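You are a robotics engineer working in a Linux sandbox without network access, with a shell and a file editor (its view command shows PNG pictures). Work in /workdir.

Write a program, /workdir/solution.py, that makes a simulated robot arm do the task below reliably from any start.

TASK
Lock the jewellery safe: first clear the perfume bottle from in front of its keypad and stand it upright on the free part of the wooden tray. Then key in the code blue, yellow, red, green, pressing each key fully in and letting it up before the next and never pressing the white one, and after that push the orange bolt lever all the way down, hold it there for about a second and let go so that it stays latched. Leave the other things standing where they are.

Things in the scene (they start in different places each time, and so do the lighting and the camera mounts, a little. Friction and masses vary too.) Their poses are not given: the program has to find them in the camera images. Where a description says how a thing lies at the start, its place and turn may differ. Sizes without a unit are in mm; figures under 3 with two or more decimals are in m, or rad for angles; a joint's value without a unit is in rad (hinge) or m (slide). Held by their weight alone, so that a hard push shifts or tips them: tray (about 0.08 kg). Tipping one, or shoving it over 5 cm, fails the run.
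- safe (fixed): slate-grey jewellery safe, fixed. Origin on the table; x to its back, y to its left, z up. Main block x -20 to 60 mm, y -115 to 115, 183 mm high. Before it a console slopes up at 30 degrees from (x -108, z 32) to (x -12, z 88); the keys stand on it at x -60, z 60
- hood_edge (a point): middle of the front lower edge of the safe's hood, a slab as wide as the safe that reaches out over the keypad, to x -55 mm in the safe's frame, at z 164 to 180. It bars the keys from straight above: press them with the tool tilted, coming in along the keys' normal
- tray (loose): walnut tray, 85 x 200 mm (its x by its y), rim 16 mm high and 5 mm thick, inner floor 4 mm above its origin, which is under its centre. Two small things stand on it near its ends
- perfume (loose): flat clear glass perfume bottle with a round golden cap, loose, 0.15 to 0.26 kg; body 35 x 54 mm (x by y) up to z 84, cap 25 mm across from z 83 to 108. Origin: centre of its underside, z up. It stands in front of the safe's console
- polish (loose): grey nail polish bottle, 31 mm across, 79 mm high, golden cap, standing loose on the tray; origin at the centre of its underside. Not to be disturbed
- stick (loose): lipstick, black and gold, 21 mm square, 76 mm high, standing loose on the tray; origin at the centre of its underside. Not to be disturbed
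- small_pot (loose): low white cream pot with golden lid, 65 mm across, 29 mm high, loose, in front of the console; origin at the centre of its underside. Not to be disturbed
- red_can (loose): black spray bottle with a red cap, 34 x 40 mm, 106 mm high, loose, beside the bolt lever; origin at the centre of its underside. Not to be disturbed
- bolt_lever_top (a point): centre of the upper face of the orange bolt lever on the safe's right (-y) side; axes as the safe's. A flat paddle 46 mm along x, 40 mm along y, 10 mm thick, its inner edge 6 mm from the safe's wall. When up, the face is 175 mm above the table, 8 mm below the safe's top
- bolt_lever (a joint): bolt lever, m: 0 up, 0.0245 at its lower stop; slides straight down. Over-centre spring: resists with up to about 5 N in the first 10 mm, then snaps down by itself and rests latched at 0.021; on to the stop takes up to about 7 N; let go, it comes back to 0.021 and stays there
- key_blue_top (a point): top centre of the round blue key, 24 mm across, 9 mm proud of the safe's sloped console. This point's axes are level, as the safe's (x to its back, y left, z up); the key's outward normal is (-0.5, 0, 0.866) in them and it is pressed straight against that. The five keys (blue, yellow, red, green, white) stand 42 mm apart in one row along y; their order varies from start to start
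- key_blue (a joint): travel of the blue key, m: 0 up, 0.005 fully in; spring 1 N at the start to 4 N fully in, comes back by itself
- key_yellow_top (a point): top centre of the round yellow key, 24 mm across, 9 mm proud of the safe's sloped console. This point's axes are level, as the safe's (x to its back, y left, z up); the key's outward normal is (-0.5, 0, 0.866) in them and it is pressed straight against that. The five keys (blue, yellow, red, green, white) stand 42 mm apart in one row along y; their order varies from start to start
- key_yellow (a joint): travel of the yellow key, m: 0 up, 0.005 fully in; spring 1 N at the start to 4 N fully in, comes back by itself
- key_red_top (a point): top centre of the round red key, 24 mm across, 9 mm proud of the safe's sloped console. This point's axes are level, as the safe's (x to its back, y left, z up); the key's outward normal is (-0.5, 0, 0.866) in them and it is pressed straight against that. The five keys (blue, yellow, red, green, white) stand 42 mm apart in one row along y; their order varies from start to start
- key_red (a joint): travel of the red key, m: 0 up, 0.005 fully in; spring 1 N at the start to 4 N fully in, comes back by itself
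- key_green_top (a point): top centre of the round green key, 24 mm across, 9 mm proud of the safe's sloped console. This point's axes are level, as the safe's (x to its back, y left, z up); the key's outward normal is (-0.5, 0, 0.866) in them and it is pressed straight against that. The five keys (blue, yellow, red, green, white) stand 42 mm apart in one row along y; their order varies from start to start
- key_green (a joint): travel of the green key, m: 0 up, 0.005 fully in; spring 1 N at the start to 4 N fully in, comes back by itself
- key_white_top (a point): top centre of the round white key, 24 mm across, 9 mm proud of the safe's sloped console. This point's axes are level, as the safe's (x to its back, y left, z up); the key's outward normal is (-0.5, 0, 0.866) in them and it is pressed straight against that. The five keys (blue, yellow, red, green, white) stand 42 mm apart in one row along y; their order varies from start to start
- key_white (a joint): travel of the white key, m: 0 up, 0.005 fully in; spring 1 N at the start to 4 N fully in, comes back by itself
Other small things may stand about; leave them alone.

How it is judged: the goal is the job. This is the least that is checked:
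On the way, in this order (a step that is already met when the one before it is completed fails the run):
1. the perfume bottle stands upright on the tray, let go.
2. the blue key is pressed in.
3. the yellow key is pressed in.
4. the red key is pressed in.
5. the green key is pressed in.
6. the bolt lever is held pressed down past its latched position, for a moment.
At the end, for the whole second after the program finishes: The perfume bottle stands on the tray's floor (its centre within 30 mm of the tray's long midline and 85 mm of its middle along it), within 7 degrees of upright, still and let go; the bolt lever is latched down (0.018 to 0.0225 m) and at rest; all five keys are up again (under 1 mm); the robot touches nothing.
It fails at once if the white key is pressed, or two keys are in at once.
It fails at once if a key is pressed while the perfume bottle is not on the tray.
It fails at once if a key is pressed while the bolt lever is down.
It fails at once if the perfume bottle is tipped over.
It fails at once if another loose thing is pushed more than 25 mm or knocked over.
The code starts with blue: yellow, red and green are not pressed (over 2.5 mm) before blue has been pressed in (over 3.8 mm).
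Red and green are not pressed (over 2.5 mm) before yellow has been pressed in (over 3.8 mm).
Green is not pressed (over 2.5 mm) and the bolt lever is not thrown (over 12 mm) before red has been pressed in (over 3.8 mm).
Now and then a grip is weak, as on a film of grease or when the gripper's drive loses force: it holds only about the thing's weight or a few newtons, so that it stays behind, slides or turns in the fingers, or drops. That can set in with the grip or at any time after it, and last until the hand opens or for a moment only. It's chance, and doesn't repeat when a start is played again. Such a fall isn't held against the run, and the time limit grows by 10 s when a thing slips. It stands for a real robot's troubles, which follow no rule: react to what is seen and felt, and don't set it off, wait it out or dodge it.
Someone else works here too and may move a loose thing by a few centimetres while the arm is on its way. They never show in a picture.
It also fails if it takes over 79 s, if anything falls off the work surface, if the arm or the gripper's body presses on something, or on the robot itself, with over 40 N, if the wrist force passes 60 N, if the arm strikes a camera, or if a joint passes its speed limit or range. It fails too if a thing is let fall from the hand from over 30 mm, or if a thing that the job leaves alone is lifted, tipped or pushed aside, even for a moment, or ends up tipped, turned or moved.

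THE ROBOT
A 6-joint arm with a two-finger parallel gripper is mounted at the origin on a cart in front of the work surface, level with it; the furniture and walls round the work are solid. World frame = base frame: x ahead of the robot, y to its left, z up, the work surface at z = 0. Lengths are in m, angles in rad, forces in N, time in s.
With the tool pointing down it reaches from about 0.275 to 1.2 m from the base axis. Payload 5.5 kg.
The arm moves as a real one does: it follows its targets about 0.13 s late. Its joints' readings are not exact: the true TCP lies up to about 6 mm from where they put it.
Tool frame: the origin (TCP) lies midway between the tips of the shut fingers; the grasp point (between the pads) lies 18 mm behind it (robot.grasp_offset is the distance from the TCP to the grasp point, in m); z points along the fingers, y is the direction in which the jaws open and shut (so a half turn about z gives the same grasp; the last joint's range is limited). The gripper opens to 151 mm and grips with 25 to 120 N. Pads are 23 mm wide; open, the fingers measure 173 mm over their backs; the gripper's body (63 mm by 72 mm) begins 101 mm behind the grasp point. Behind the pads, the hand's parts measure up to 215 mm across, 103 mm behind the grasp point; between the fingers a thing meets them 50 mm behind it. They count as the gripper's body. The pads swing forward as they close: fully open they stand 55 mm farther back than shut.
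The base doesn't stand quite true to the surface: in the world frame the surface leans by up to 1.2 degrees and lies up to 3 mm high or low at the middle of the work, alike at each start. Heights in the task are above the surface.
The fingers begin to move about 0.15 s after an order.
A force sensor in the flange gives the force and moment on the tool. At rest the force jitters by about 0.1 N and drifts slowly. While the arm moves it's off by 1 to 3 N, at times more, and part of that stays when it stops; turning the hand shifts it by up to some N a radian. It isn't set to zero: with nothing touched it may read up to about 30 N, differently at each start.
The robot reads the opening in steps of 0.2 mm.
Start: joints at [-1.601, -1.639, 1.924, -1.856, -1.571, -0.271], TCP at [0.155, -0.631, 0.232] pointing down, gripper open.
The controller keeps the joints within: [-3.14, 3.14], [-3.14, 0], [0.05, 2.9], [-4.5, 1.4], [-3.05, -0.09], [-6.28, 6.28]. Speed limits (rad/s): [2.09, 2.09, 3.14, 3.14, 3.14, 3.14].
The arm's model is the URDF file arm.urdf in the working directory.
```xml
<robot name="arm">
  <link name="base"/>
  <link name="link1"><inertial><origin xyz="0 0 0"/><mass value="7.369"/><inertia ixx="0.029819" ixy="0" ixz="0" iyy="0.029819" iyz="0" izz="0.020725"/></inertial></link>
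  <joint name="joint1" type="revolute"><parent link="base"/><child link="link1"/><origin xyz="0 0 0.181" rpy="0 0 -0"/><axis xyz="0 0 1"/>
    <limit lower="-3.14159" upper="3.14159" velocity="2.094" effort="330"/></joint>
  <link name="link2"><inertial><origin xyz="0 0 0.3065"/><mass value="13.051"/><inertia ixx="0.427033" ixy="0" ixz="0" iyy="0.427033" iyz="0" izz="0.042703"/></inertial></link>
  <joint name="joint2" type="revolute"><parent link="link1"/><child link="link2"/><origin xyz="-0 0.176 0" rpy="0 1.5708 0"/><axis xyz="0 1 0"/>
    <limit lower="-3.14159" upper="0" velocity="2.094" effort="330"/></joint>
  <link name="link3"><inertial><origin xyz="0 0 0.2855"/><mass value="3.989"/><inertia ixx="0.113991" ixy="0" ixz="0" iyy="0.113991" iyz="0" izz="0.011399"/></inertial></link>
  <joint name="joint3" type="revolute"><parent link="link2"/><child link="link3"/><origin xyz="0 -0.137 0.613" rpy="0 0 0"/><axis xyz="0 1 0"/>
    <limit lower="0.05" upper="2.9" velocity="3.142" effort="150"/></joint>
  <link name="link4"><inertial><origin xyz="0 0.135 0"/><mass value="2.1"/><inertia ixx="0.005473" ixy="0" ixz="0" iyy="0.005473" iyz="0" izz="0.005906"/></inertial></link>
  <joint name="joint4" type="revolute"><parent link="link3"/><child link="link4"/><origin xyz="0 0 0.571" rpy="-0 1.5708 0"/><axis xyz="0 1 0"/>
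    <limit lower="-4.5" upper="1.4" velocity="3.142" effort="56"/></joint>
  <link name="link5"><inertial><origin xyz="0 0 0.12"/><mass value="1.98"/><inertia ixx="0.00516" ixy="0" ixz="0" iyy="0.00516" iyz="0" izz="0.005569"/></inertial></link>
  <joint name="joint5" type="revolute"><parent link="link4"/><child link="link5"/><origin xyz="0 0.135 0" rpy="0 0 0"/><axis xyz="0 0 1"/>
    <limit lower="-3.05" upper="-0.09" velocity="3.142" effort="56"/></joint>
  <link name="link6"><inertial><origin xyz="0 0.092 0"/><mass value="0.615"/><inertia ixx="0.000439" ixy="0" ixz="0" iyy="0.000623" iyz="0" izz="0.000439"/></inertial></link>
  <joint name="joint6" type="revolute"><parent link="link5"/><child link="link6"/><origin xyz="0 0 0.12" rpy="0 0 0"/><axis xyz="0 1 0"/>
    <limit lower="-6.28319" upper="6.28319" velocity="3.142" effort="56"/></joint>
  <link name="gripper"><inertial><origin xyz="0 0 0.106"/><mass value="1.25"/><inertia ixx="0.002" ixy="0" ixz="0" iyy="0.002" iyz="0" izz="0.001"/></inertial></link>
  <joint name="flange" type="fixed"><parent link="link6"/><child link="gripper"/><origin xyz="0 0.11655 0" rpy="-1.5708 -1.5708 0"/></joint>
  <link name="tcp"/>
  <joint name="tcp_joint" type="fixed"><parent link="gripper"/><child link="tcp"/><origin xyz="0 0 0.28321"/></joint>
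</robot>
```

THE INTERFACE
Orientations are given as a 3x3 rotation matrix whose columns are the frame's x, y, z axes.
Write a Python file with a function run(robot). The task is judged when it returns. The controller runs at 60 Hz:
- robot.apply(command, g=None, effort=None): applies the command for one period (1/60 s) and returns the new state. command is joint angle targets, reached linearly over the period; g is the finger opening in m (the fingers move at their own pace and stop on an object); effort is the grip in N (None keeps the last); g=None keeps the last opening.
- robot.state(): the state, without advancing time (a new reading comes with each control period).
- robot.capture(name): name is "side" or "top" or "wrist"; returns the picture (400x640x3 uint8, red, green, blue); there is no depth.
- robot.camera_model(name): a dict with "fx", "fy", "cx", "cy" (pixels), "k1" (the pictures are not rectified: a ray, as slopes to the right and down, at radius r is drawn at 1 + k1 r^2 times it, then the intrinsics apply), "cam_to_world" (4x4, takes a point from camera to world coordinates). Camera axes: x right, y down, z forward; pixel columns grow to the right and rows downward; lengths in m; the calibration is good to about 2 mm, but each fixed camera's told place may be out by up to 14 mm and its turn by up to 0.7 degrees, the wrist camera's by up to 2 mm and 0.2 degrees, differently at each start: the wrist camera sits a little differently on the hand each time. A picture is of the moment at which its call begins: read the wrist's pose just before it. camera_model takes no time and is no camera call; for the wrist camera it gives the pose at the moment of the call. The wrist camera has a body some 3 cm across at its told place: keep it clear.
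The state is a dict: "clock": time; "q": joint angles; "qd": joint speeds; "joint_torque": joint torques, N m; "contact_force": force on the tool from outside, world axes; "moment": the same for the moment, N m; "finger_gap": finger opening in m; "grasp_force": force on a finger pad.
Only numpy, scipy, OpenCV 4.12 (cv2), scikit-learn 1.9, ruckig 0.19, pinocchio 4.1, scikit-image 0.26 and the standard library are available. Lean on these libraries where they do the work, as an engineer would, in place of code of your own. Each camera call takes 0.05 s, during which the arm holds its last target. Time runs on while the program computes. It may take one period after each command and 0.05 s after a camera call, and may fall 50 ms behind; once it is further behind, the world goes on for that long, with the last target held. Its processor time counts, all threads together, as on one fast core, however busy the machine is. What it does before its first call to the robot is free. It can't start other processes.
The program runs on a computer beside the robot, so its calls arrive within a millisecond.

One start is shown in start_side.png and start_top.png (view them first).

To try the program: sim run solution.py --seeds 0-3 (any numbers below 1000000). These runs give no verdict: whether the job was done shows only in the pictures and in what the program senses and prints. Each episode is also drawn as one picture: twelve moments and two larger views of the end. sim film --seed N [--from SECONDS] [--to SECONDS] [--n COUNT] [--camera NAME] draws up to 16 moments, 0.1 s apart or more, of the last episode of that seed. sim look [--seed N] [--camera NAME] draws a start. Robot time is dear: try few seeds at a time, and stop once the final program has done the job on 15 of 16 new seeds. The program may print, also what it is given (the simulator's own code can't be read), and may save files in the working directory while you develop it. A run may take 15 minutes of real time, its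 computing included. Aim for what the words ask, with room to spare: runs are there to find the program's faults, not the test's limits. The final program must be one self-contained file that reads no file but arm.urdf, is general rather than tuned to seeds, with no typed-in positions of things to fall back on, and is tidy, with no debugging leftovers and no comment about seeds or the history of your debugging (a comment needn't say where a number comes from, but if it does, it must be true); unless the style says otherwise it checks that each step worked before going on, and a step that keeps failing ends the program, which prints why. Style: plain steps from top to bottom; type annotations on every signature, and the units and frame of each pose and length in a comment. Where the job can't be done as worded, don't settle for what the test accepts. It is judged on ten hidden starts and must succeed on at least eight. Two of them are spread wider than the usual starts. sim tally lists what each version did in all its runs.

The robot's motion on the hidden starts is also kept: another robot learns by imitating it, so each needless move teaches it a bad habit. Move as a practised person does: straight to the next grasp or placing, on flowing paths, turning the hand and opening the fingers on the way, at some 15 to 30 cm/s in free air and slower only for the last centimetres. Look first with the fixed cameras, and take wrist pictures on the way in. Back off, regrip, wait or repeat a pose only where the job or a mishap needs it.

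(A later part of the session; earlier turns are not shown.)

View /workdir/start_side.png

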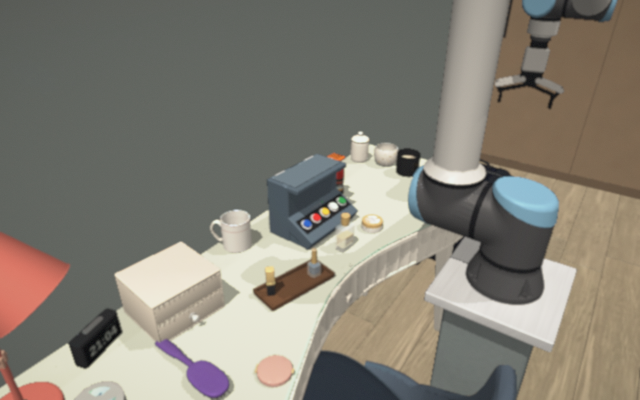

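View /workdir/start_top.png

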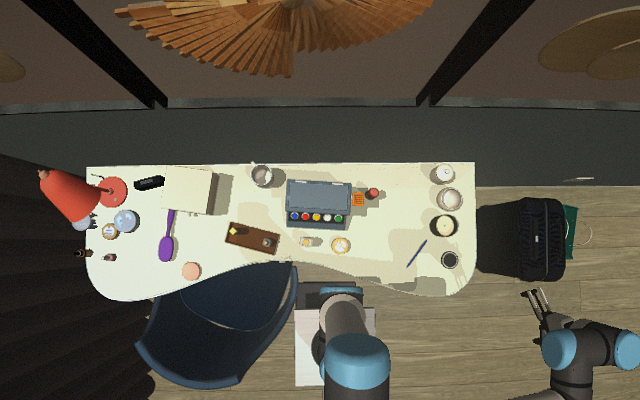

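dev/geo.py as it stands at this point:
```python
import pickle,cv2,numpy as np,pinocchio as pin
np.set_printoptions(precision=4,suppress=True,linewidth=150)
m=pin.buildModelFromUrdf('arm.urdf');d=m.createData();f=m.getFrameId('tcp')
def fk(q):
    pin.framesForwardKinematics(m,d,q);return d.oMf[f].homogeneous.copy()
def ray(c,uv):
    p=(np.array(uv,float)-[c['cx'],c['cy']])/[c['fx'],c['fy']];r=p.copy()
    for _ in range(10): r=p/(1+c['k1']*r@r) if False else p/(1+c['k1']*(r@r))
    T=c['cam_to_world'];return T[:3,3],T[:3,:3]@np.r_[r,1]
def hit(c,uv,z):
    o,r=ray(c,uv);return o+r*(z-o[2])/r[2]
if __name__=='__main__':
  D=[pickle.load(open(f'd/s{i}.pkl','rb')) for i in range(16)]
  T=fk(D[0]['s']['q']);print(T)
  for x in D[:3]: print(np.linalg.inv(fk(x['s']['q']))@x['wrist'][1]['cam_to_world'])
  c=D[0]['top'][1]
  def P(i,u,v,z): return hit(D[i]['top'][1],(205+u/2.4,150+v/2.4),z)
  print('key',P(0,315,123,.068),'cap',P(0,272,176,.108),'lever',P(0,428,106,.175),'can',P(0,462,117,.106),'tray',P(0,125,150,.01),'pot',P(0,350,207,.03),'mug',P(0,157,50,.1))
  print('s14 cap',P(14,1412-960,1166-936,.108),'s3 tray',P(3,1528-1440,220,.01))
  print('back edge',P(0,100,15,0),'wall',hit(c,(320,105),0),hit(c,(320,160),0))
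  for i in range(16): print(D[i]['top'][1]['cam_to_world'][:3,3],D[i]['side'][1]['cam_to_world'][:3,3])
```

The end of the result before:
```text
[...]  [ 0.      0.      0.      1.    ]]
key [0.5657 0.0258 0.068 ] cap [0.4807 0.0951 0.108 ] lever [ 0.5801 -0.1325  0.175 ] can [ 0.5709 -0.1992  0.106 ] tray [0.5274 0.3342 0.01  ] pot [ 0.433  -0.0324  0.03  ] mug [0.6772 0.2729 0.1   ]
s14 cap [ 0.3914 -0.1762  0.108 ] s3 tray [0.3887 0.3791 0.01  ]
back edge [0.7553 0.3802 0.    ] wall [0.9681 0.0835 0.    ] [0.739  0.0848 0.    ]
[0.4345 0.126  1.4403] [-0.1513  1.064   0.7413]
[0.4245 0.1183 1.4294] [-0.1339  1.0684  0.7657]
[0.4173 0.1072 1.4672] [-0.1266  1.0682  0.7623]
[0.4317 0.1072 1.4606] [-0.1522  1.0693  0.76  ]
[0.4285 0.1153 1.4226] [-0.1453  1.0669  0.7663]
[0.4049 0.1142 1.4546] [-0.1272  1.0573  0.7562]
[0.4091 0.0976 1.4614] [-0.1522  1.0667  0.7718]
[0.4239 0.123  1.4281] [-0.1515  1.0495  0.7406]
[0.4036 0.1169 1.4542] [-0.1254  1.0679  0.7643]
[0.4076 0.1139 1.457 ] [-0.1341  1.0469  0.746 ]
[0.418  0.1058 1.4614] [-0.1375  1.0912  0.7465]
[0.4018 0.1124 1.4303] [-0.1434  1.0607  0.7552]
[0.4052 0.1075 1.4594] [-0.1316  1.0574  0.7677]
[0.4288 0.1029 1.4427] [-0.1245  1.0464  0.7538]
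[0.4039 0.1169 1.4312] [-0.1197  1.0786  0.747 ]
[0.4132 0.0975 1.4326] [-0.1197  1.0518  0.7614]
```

```bash
cd /workdir; cat > dev/c1.py <<'E'
import sys; sys.path.insert(0,'dev')
from geo import *
D=[pickle.load(open(f'd/s{i}.pkl','rb')) for i in range(16)]
def ortho(img,c,z,x0,x1,y0,y1,s):
    X,Y=np.meshgrid(np.arange(x1,x0,-s),np.arange(y1,y0,-s),indexing='ij')
    P=np.stack([X,Y,0*X+z],-1);T=c['cam_to_world'];p=(P-T[:3,3])@T[:3,:3];r=p[...,:2]/p[...,2:]
    r=r*(1+c['k1']*(r**2).sum(-1,keepdims=True))
    return cv2.remap(img,(r[...,0]*c['fx']+c['cx']).astype('f4'),(r[...,1]*c['fy']+c['cy']).astype('f4'),cv2.INTER_CUBIC)
if __name__=='__main__':
  ims=[ortho(*D[i]['top'],.07,.28,.78,-.42,.55,.001)[:,:,::-1] for i in (6,9,14,15,11,3)]
  cv2.imwrite('pics/a.png',np.vstack([np.hstack(ims[i*2:i*2+2]) for i in range(3)]))
E
python dev/c1.py
```

View /workdir/pics/a.png

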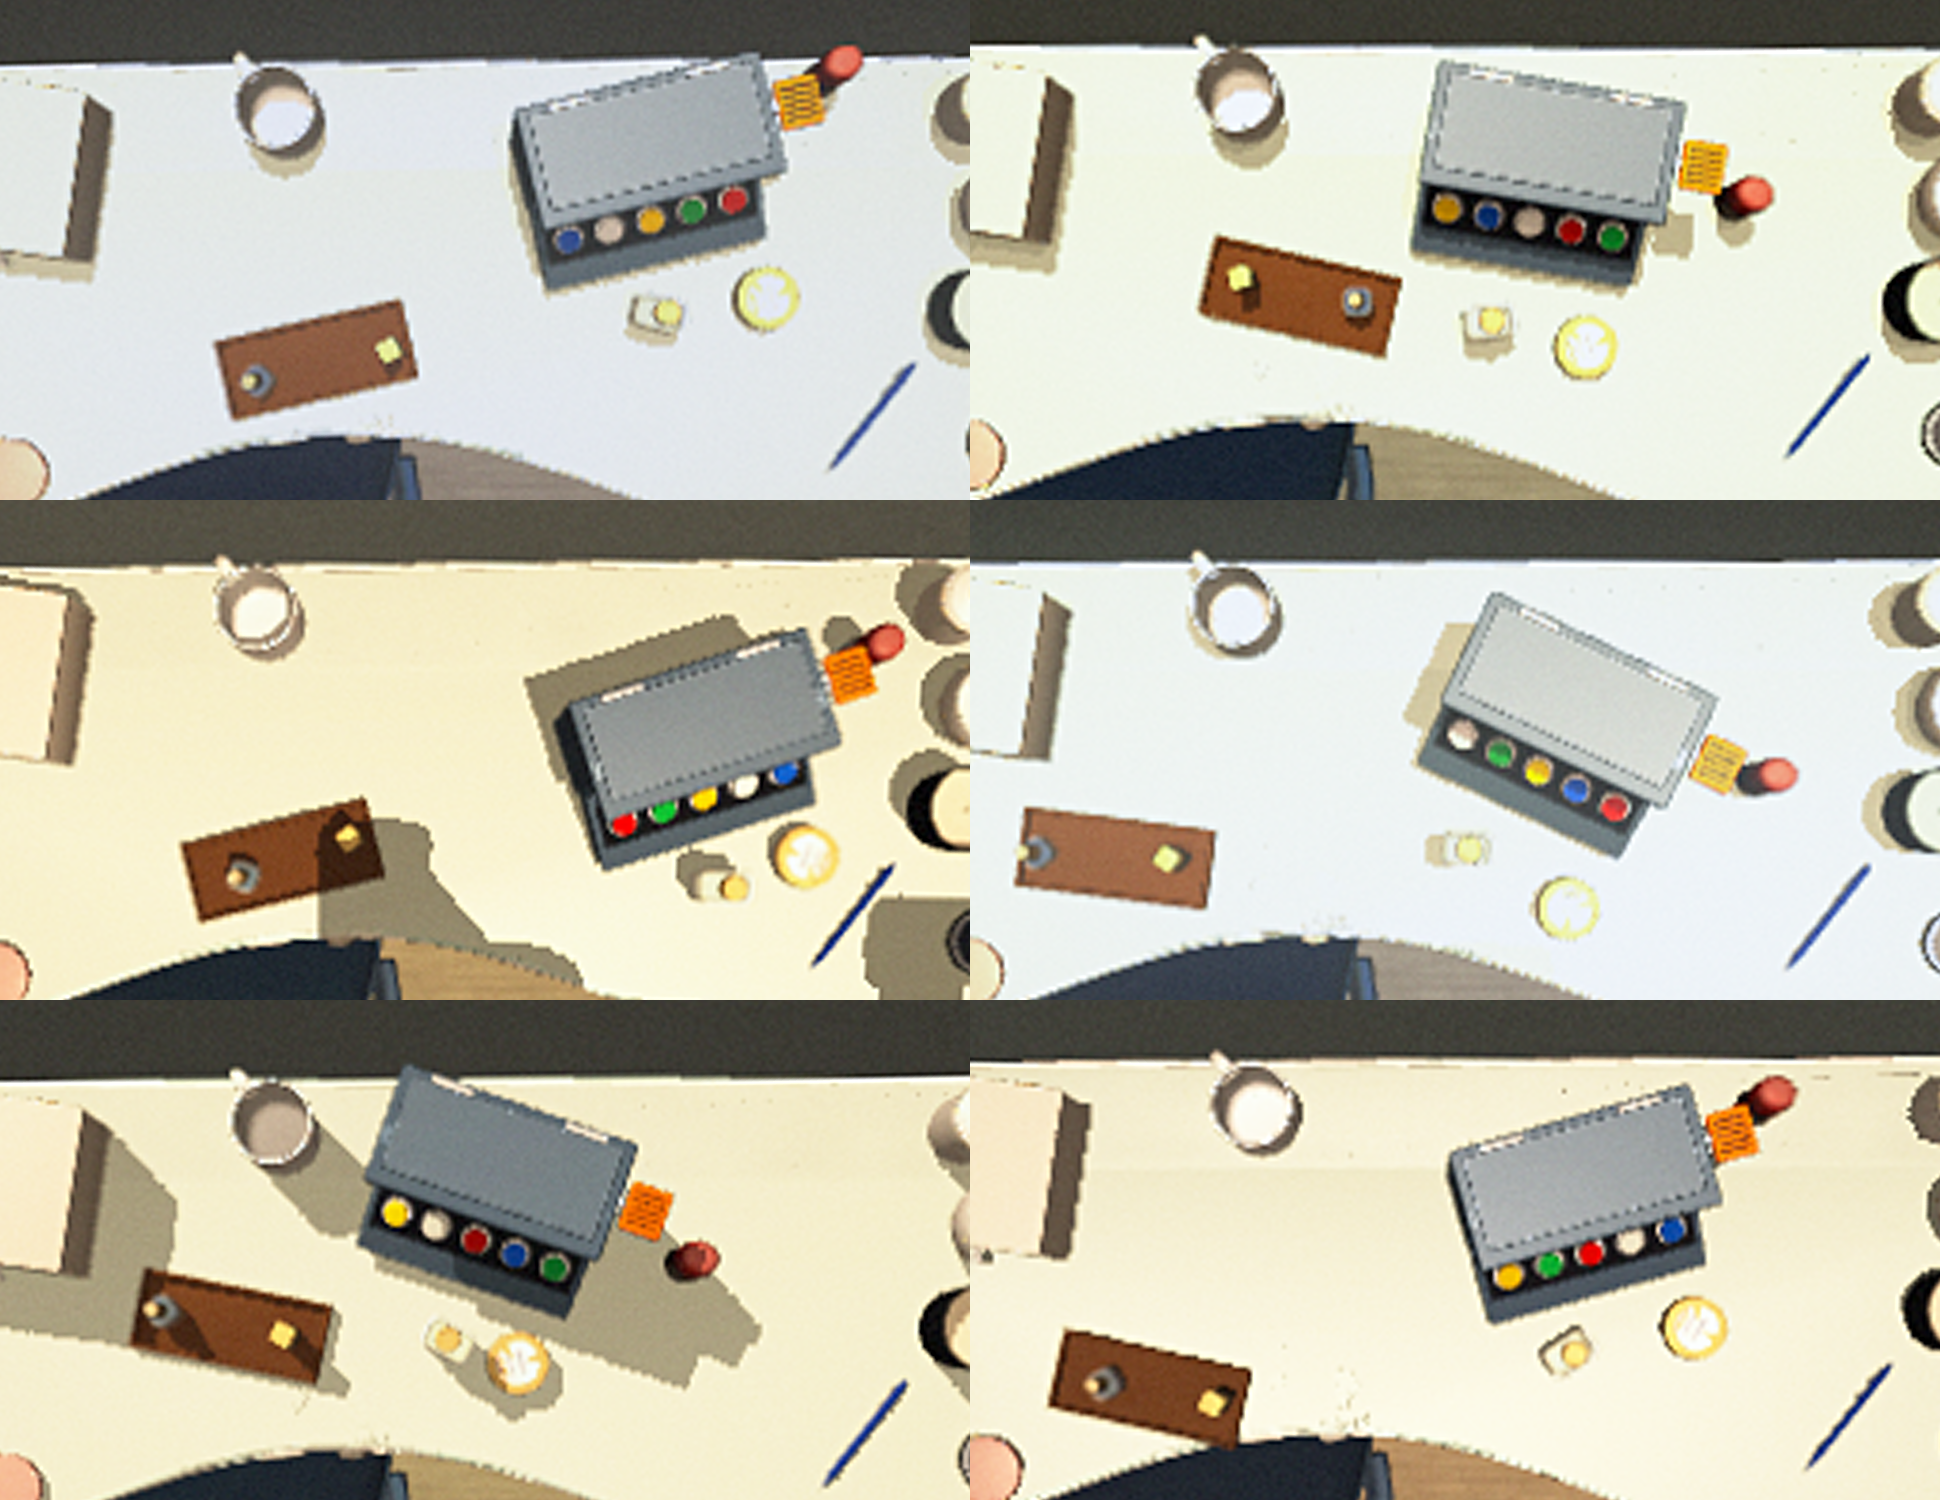

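```bash
cd /workdir; cat > dev/core.py <<'E'
from __future__ import annotations
from dataclasses import dataclass
from typing import Any, Callable
import cv2
import numpy as np
import pinocchio as pin
from ruckig import InputParameter, Ruckig, Trajectory
cv2.setNumThreads(1)
DT=1/60
def rot_z(a): return pin.rpy.rpyToMatrix(0.,0.,float(a))
def hand_rotation(yaw,tilt): return pin.rpy.rpyToMatrix(np.pi,-float(tilt),float(yaw))

@dataclass
class View:
    image: np.ndarray
    model: dict
    def project(self,P):
        m=self.model;T=m['cam_to_world'];p=(P-T[:3,3])@T[:3,:3];r=p[...,:2]/p[...,2:]
        r=r*(1+m['k1']*np.minimum((r**2).sum(-1,keepdims=True),1.5))
        return r*[m['fx'],m['fy']]+[m['cx'],m['cy']]
    def rays(self,uv):
        m=self.model;d=(np.asarray(uv,float)-[m['cx'],m['cy']])/[m['fx'],m['fy']];r=d
        for _ in range(8): r=d/(1+m['k1']*(r**2).sum(-1,keepdims=True))
        return np.concatenate([r,np.ones_like(r[...,:1])],-1)@m['cam_to_world'][:3,:3].T
    def at_height(self,uv,z):
        o=self.model['cam_to_world'][:3,3];r=self.rays(uv)
        return o+r*(z-o[2])/r[...,2:]

HUES={'blue':(205,240),'green':(100,165),'red':(345,12),'yellow':(38,66),'orange':(15,50)}
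def colour_mask(hsv,name,sat=115):
    lo,hi=HUES[name];h=hsv[...,0].astype(np.int16)*2
    return ((h-lo)%360<=(hi-lo)%360)&(hsv[...,1]>sat)&(hsv[...,2]>60)
SLOTS=np.array([[-.0645,y,.0678] for y in np.arange(-2,3)*.042])
def coarse_safe(v):
    hsv=cv2.cvtColor(v.image,cv2.COLOR_RGB2HSV)
    maps=[cv2.GaussianBlur(colour_mask(hsv,n).astype('f4'),(0,0),1.5) for n in ('blue','yellow','red','green')]
    o=(colour_mask(hsv,'orange',130)&(hsv[...,2]>130)).astype('u1')
    o=cv2.morphologyEx(o,cv2.MORPH_CLOSE,np.ones((3,3)))
    n,_,st,cen=cv2.connectedComponentsWithStats(o)
    best=(0,)
    yaws=np.radians(np.arange(-90,90,1.))
    for i in range(1,n):
        if not 50<st[i,4]<300: continue
        L=v.at_height(cen[i],.175)
        for lx in np.arange(0,.045,.004):
            loc=SLOTS-[lx,-.141,.175]
            P=np.stack([loc@rot_z(a).T for a in yaws])+L
            uv=v.project(P).astype('f4')
            s=sum(cv2.remap(m,uv[...,0],uv[...,1],cv2.INTER_LINEAR).max(1) for m in maps)
            k=s.argmax()
            if s[k]>best[0]: best=(s[k],L-rot_z(yaws[k])@[lx,-.141,.175],yaws[k],lx,st[i,4])
    return best

class Arm:
    def __init__(s,robot):
        s.m=pin.buildModelFromUrdf('arm.urdf');s.d=s.m.createData();s.f=s.m.getFrameId('tcp')
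        s.robot=robot;s.state=robot.state();s.q=s.state['q'].copy()
        T=s.fk(s.q);s.goal=np.r_[T.translation,np.arctan2(T.rotation[1,0],T.rotation[0,0]),0.];s.strokes=[];s.t=0;s.g=None;s.e=None;s.log=[]
    def fk(s,q):
        pin.framesForwardKinematics(s.m,s.d,q);return s.d.oMf[s.f].copy()
    def ik(s,p):
        G=pin.SE3(hand_rotation(p[3],p[4]),p[:3].copy());q=s.q.copy()
        for _ in range(3):
            e=pin.log6(s.fk(q).actInv(G)).vector
            q+=np.linalg.solve(pin.computeFrameJacobian(s.m,s.d,q,s.f),e)
        return q
    def go(s,p,v=.28,a=.8):
        p=np.array(p,float);d=p-s.goal;L=max(np.linalg.norm(d[:3]),.25*np.abs(d[3:]).max(),1e-6)
        i=InputParameter(1);i.target_position=[1.];i.current_position=[0.];i.max_velocity=[v/L];i.max_acceleration=[a/L];i.max_jerk=[6*a/L]
        tr=Trajectory(1);Ruckig(1).calculate(i,tr);s.strokes.append((s.t,tr,d));s.goal=p
    def left(s): return max([t0+tr.duration-s.t for t0,tr,_ in s.strokes],default=0)
    def target(s): return s.goal-sum(d*(1-tr.at_time(min(s.t-t0,tr.duration))[0][0]) for t0,tr,d in s.strokes)
    def step(s):
        s.t+=DT;p=s.target();s.q=s.ik(p);s.state=s.robot.apply(s.q,s.g,s.e);s.log.append((p,s.fk(s.state['q']).translation.copy(),s.state))
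    def run(s,early=0):
        while s.left()>early: s.step()
    def wait(s,t):
        for _ in range(round(t/DT)): s.step()
    def look(s,n):
        m=s.robot.camera_model(n);return View(s.robot.capture(n),m)
E
cat > dev/t1.py <<'E'
import sys,pickle;sys.path.insert(0,'dev')
from core import *
np.set_printoptions(precision=3,suppress=True)
for i in range(16):
    d=pickle.load(open(f'd/s{i}.pkl','rb'));b=coarse_safe(View(*d['top']));print(i,round(b[0],2),b[1],np.degrees(b[2]).round(),b[3:])
E
python dev/t1.py
cat > dev/e1_tail.py <<'E'
import pickle
def run(robot):
    a=Arm(robot);top=a.look('top');_,o,yaw,lx,_=coarse_safe(top);R=rot_z(yaw);V=[]
    def S(x,y,z,dy=0,t=0): return np.r_[o+R@[x,y,z],yaw+dy,t]
    def snap(ns=('wrist',)):
        for n in ns: v=a.look(n);V.append((n,v.image,v.model))
    a.g=.07
    a.go(S(-.16,-.1,.25));a.run();snap()
    a.go(S(-.16,.03,.22));a.run();snap()
    a.go(S(-.16,.03,.14));a.run();a.wait(.3);snap(('wrist','side'))
    a.g=0;a.go(S(-.16,.03,.22));a.run()
    a.go(S(-.16,.3,.22));a.run();snap()
    a.go(S(-.16,.3,.22,1.57));a.run();a.wait(.3);snap(('side',))
    a.go(S(-.16,.03,.25));a.run();a.go(S(-.0645-.05,0,.068+.087,0,np.pi/6));a.run();a.wait(.3);snap(('wrist','side'))
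    a.go(S(-.14,-.1,.25));a.run();a.go(S(lx,-.145,.23));a.run();a.wait(.3);snap(('wrist','side'))
    pickle.dump((V,a.log,o,yaw),open(f'/workdir/d/e1_{int(o[0]*1e3)}.pkl','wb'));print(o,yaw)
E
cat dev/core.py dev/e1_tail.py > dev/e1.py; sim run dev/e1.py --seeds 0
```

```text
0 3.45 [0.625 0.004 0.   ] -20.0 (np.float64(0.004), np.int32(153))
1 3.52 [0.576 0.098 0.   ] 4.0 (np.float64(0.0), np.int32(150))
2 3.48 [0.646 0.013 0.   ] -10.0 (np.float64(0.004), np.int32(154))
3 3.47 [ 0.588 -0.053  0.   ] 16.0 (np.float64(0.004), np.int32(148))
4 3.46 [0.591 0.076 0.   ] -12.0 (np.float64(0.0), np.int32(149))
5 3.45 [0.591 0.086 0.   ] 5.0 (np.float64(0.0), np.int32(137))
6 3.28 [ 0.623 -0.086  0.   ] 13.0 (np.float64(0.004), np.int32(137))
7 3.53 [0.644 0.071 0.   ] 2.0 (np.float64(0.0), np.int32(152))
8 3.37 [0.606 0.015 0.   ] -12.0 (np.float64(0.004), np.int32(143))
9 3.38 [ 0.619 -0.021  0.   ] -10.0 (np.float64(0.004), np.int32(139))
10 3.28 [0.616 0.005 0.   ] -1.0 (np.float64(0.004), np.int32(153))
11 3.46 [0.599 0.055 0.   ] -18.0 (np.float64(0.0), np.int32(150))
12 3.44 [0.641 0.068 0.   ] 1.0 (np.float64(0.0), np.int32(139))
13 3.36 [0.608 0.033 0.   ] 11.0 (np.float64(0.004), np.int32(152))
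14 3.38 [ 0.543 -0.136  0.   ] 18.0 (np.float64(0.004), np.int32(161))
15 3.44 [ 0.567 -0.047  0.   ] -26.0 (np.float64(0.004), np.int32(141))
seed 0: ran (17.12 s, 0.05 s of it while the program computed)
  peaks (forces smoothed over 0.04 s; joint_speed as a share of its limit): {'wrist_N': 1.95, 'joint_speed': 0.51}
  printed:
    [6.24794965e-01 4.38360112e-03 5.55111512e-17] -0.3490658503988659
seed 0 drawn, picture: /workdir/pics/film_17_0.png
1 run
```

```bash
cd /workdir; cat > dev/v1.py <<'E'
import pickle,cv2,numpy as np,sys
V,log,o,yaw=pickle.load(open(sys.argv[1],'rb'))
ims=[(im[:,:,::-1] if n=='wrist' else cv2.resize(im[60:260,150:470,::-1],None,fx=2,fy=2,interpolation=cv2.INTER_CUBIC)) for n,im,m in V]
while len(ims)%3: ims.append(ims[0]*0)
cv2.imwrite('pics/a.png',np.vstack([np.hstack(ims[i:i+3]) for i in range(0,len(ims),3)]))
E
python dev/v1.py d/e1_624.pkl
```

View /workdir/pics/a.png

View /workdir/pics/film_17_0.png

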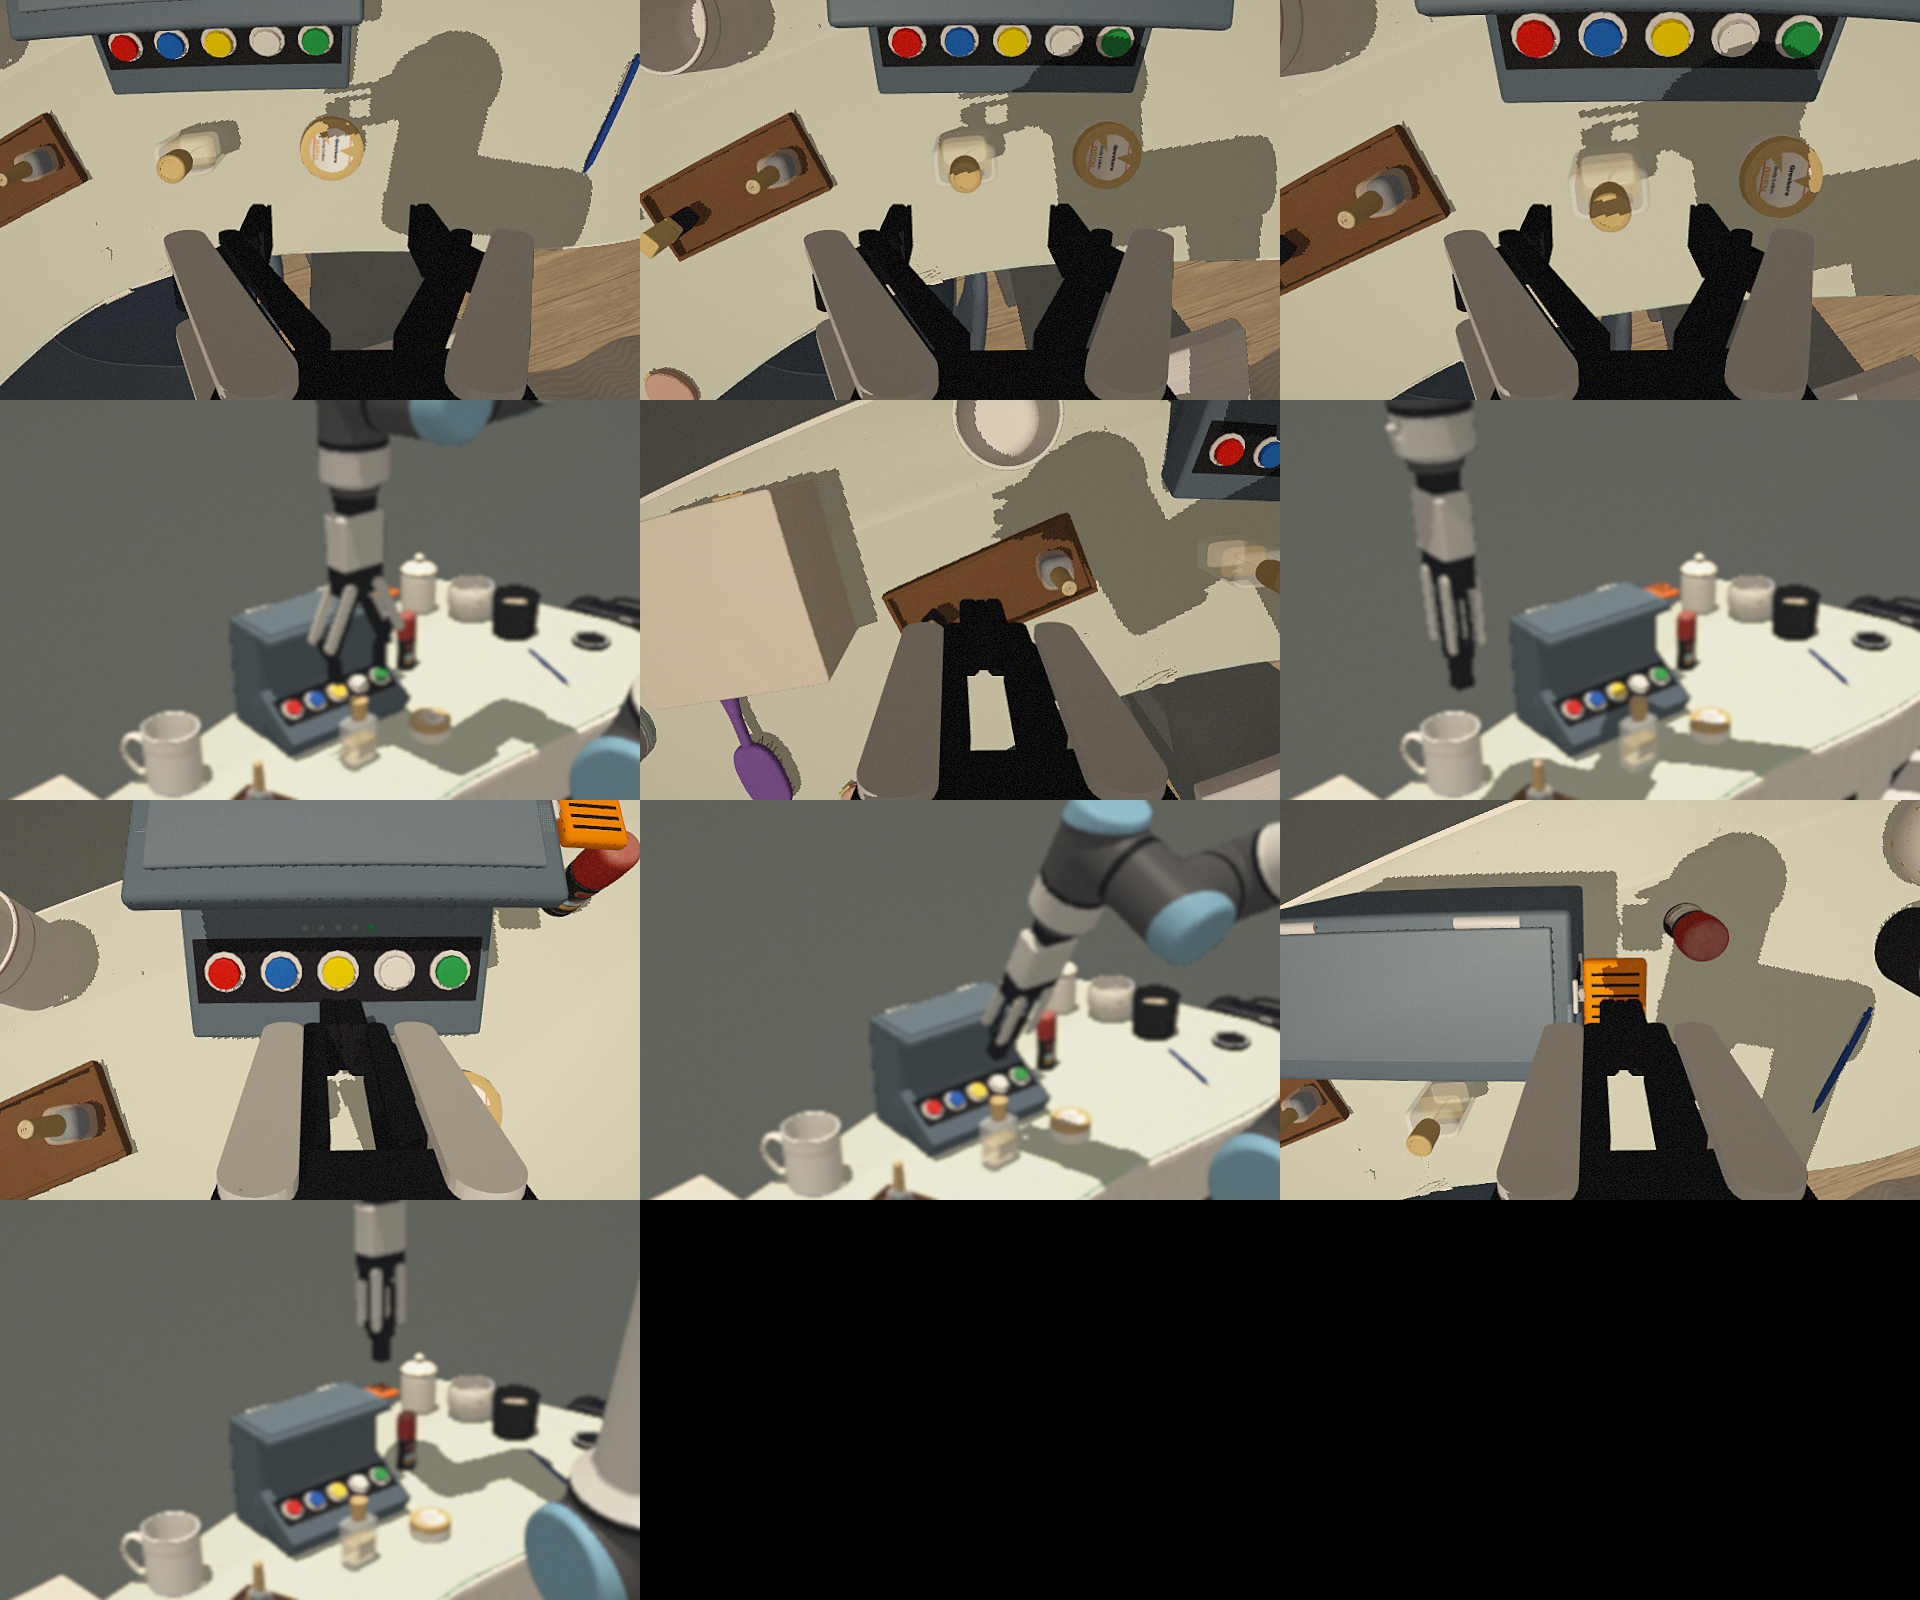

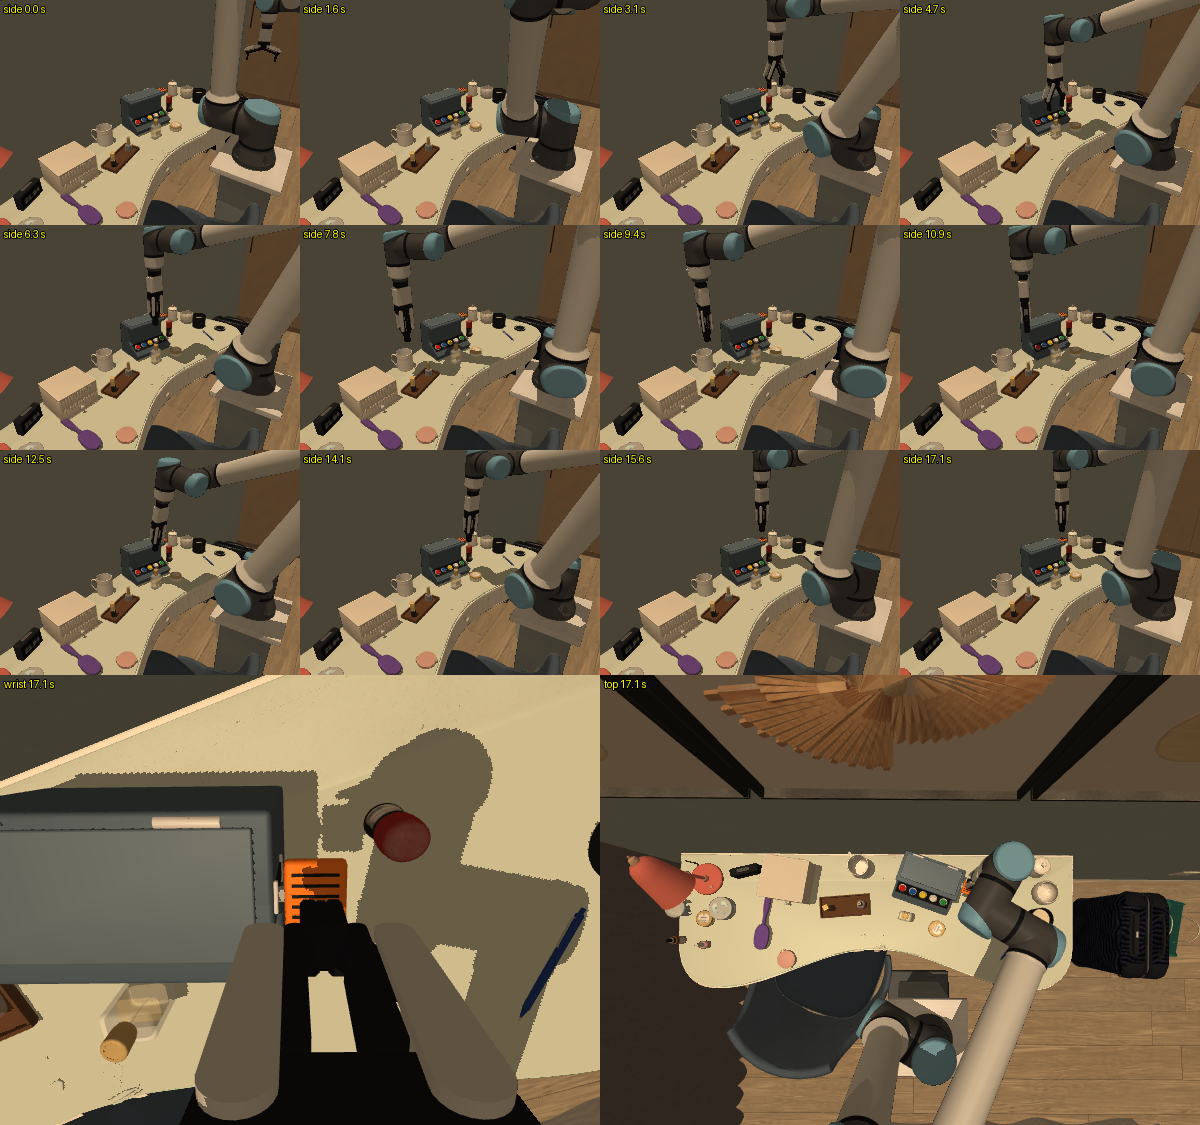

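```bash
cd /workdir; python -c "import matplotlib; print(matplotlib.__version__)"; cat > dev/p1.py <<'E'
import pickle,numpy as np
np.set_printoptions(precision=4,suppress=True,linewidth=170)
V,log,o,yaw=pickle.load(open('d/e1_624.pkl','rb'))
P=np.array([l[0][:3] for l in log]);X=np.array([l[1] for l in log]);t=np.array([l[2]['clock'] for l in log]);F=np.array([l[2]['contact_force'] for l in log]);g=np.array([l[2]['finger_gap'] for l in log])
for i in list(range(0,50,2))+list(range(50,len(t),20)): print(round(t[i],3),P[i],(X[i]-P[i])*1e3,F[i].round(1),g[i].round(4))
# impulse response
dP=np.diff(P,axis=0);dX=np.diff(X,axis=0);K=25
A=np.concatenate([np.stack([dP[K-k:140-k,j] for k in range(K)],1) for j in range(2)]);b=np.concatenate([dX[K:140,j] for j in range(2)])
E
python dev/p1.py
```

```text
0.117 [ 0.155  -0.6312  0.232 ] [-0.0075 -0.0009  0.0054] [  5.    9.  -15.1] 0.1507
0.15 [ 0.155  -0.6312  0.232 ] [-0.0409 -0.0968 -0.002 ] [  4.9   9.1 -15.2] 0.1507
0.183 [ 0.1552 -0.6308  0.232 ] [-0.17   -0.4199  0.01  ] [  4.9   9.1 -15. ] 0.1507
0.217 [ 0.1555 -0.6301  0.232 ] [-0.5069 -1.0868 -0.0262] [  4.7   8.9 -15.2] 0.1507
0.25 [ 0.1562 -0.6288  0.2321] [-1.0217 -2.2116 -0.0625] [  4.6   8.4 -15.2] 0.1507
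0.283 [ 0.1571 -0.6268  0.2321] [-1.8382 -3.8432 -0.1015] [  4.7   7.6 -15.1] 0.148
0.317 [ 0.1585 -0.624   0.2322] [-2.8083 -5.8934 -0.1822] [  4.1   7.7 -14.8] 0.1446
0.35 [ 0.1602 -0.6204  0.2323] [-3.9751 -8.2488 -0.2785] [  4.    8.3 -14.8] 0.1408
0.383 [ 0.1623 -0.616   0.2325] [ -5.1831 -10.7957  -0.3732] [  3.6   7.8 -14.9] 0.1365
0.417 [ 0.1648 -0.6108  0.2326] [ -6.4744 -13.4538  -0.4716] [  3.5   7.5 -15.4] 0.132
0.45 [ 0.1677 -0.6048  0.2328] [ -7.7766 -16.1665  -0.5726] [  4.    7.5 -15. ] 0.127
0.483 [ 0.1709 -0.598   0.233 ] [ -9.0532 -18.838   -0.7214] [  4.2   7.6 -15.8] 0.1216
0.517 [ 0.1745 -0.5905  0.2332] [-10.3288 -21.5111  -0.7533] [  3.8   7.7 -16. ] 0.1157
0.55 [ 0.1782 -0.5826  0.2335] [-11.4115 -23.8378  -0.8001] [  3.5   8.  -16.3] 0.1096
0.583 [ 0.1822 -0.5744  0.2337] [-12.2787 -25.7672  -0.8239] [  2.1   8.2 -16.3] 0.1033
0.617 [ 0.1862 -0.566   0.234 ] [-12.9662 -27.2163  -0.8241] [  3.1   8.3 -15.6] 0.0965
0.65 [ 0.1902 -0.5576  0.2342] [-13.3697 -28.1981  -0.8064] [  3.5   9.4 -15. ] 0.0895
0.683 [ 0.1942 -0.5492  0.2345] [-13.6166 -28.7677  -0.8072] [  2.2   9.2 -15.6] 0.0834
0.717 [ 0.1983 -0.5408  0.2347] [-13.7639 -29.1089  -0.7911] [  3.1   8.5 -16. ] 0.0777
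0.75 [ 0.2023 -0.5323  0.235 ] [-13.823  -29.3138  -0.7604] [  2.4   8.3 -14.8] 0.0725
0.783 [ 0.2063 -0.5239  0.2352] [-13.8685 -29.4022  -0.7658] [  2.3   9.5 -15. ] 0.0703
0.817 [ 0.2103 -0.5155  0.2355] [-13.8552 -29.4806  -0.7366] [  2.2   9.  -14.6] 0.0701
0.85 [ 0.2144 -0.5071  0.2357] [-13.8616 -29.5024  -0.7376] [  3.9   8.  -15. ] 0.0701
0.883 [ 0.2184 -0.4987  0.236 ] [-13.8673 -29.5149  -0.7236] [  2.4   8.4 -15.7] 0.0701
0.917 [ 0.2224 -0.4903  0.2363] [-13.8677 -29.5256  -0.7015] [  3.1   8.5 -16.3] 0.0701
0.95 [ 0.2265 -0.4818  0.2365] [-13.8697 -29.5564  -0.6892] [  2.5   8.2 -15.8] 0.0701
1.283 [ 0.2667 -0.3977  0.239 ] [-13.806  -29.5465  -0.74  ] [  0.9   9.1 -14.9] 0.0701
1.617 [ 0.307  -0.3135  0.2416] [-13.7532 -29.5908  -0.7919] [  0.9   9.2 -14.7] 0.0701
1.95 [ 0.3472 -0.2293  0.2441] [-13.7192 -29.6338  -0.8295] [  1.2   8.7 -15.9] 0.0701
2.283 [ 0.3875 -0.1452  0.2467] [-13.7139 -29.7079  -0.8834] [ -0.3   9.2 -15. ] 0.0701
2.617 [ 0.4265 -0.0637  0.2491] [-12.6239 -27.3682  -0.7453] [ -1.8   7.6 -15.4] 0.0701
2.95 [ 0.4402 -0.0349  0.25  ] [-1.6938 -3.5353 -0.1103] [ -1.5   8.  -14.8] 0.0701
3.333 [ 0.4468 -0.0168  0.2456] [ -4.3577 -12.3195   3.0653] [ -2.8   5.4 -15.2] 0.0701
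3.667 [0.4737 0.057  0.2274] [ -9.3976 -26.9239   6.6657] [ -2.9   6.9 -15.4] 0.0701
4.0 [0.4847 0.0873 0.22  ] [-1.4815 -3.8733  0.8711] [ -2.9   8.5 -15.5] 0.0701
4.383 [0.4847 0.0873 0.2031] [ 0.2626 -0.0506 12.1007] [ -3.3   7.  -14.3] 0.0701
4.717 [0.4847 0.0873 0.1468] [ 0.0941 -0.0148 16.8933] [ -2.5   6.6 -15.5] 0.0701
5.05 [0.4847 0.0873 0.14  ] [-0.1392  0.0173  0.1745] [ -2.7   6.9 -15.3] 0.0701
5.483 [0.4847 0.0873 0.1427] [-0.0577  0.0093 -2.4763] [ -2.7   6.8 -15.6] 0.0701
5.817 [0.4847 0.0873 0.1939] [ -0.1247   0.0325 -21.9637] [ -2.4   6.7 -15.7] 0.0183
6.15 [0.4847 0.0873 0.22  ] [ 0.3521 -0.0584 -2.4416] [ -2.2   7.1 -14.6] 0.0
6.483 [0.4925 0.1086 0.22  ] [ -5.0471 -14.0003  -0.022 ] [ -3.4   5.3 -15.2] 0.0
6.817 [0.5222 0.1904 0.22  ] [-10.8147 -30.8093   0.167 ] [ -2.3   6.1 -15.7] 0.0
7.15 [0.5541 0.2781 0.22  ] [-10.9253 -31.0261   0.189 ] [ -2.1   7.  -14.1] 0.0
7.483 [0.5758 0.3377 0.22  ] [ -4.8743 -13.8183   0.0599] [ -1.7   8.5 -15.4] -0.0
7.867 [0.5771 0.341  0.22  ] [-0.0177 -0.0473 -0.0271] [ -2.    7.1 -15.4] -0.0
8.2 [0.5771 0.341  0.22  ] [0.0111 0.0042 0.024 ] [ -3.7   5.9 -15. ] 0.0
8.533 [0.5771 0.341  0.22  ] [-0.0203  0.0123 -0.0183] [ -4.3   4.  -15.7] 0.0
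8.867 [0.5771 0.341  0.22  ] [ 0.0012 -0.0093  0.0236] [ -5.1   0.4 -15.9] 0.0
9.2 [0.5771 0.341  0.22  ] [0.0084 0.0058 0.0064] [ -3.6  -3.2 -15.4] 0.0
9.533 [0.5771 0.341  0.22  ] [-0.0054 -0.0053 -0.0042] [ -2.   -4.5 -15.8] 0.0
9.867 [0.5771 0.341  0.22  ] [-0.0029 -0.0406 -0.0131] [ -2.5  -5.1 -15.5] 0.0
10.25 [0.5737 0.3317 0.2211] [ 2.4621  6.7465 -0.8465] [ -2.7  -3.4 -15.3] 0.0
10.583 [0.5545 0.2792 0.2273] [ 7.631  20.6329 -2.4407] [ -3.4  -2.3 -14.7] 0.0
10.917 [0.5326 0.2188 0.2344] [ 7.816  21.0345 -2.3895] [ -3.5  -0.2 -15.8] 0.0
11.25 [0.5106 0.1585 0.2416] [ 7.8797 21.001  -2.3522] [ -4.5   3.7 -14.9] 0.0
11.583 [0.4901 0.1022 0.2482] [ 6.6175 17.6731 -2.0115] [ -3.8   5.8 -15.6] 0.0
11.917 [0.4847 0.0873 0.25  ] [ 0.552   1.3064 -0.1021] [ -1.6   6.6 -15. ] 0.0
12.25 [0.4911 0.0786 0.2312] [-3.5358  5.2896 12.0724] [ -1.9   8.1 -14.1] 0.0
12.583 [0.5111 0.0517 0.1728] [-5.6955  8.9228 19.2725] [ -1.9   7.5 -17.7] 0.0
12.917 [0.5172 0.0435 0.155 ] [-1.1012  0.9582  0.7972] [ -2.    5.9 -19.7] 0.0
13.35 [0.5172 0.0435 0.155 ] [ 0.0095  0.0305 -0.02  ] [ -1.    6.3 -18.3] 0.0
13.683 [0.5035 0.0235 0.1774] [  7.6801  11.9337 -14.1481] [ -1.3   8.1 -19.9] -0.0
14.017 [ 0.4688 -0.0275  0.2341] [ 12.2595  16.0344 -18.9723] [ -2.7   6.4 -15.8] 0.0
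14.35 [ 0.459  -0.0417  0.25  ] [ 1.4086  0.9511 -1.26  ] [ -1.7   6.3 -15.1] 0.0
14.683 [ 0.4795 -0.0573  0.2466] [-12.8385   9.8819   2.2593] [ -3.9   8.3 -15.4] -0.0
15.017 [ 0.548  -0.1096  0.2352] [-24.4779  18.824    4.4318] [ -2.9   6.1 -16.3] 0.0
15.35 [ 0.5788 -0.1331  0.23  ] [-4.695   3.496   0.6531] [ -1.4   5.9 -16.1] 0.0
15.683 [ 0.579  -0.1332  0.23  ] [-0.0178  0.0007 -0.0107] [ -2.2   6.9 -15.5] -0.0
Traceback (most recent call last):
  File "<string>", line 1, in <module>
    import matplotlib; print(matplotlib.__version__)
    ^^^^^^^^^^^^^^^^^
ModuleNotFoundError: No module named 'matplotlib'
```

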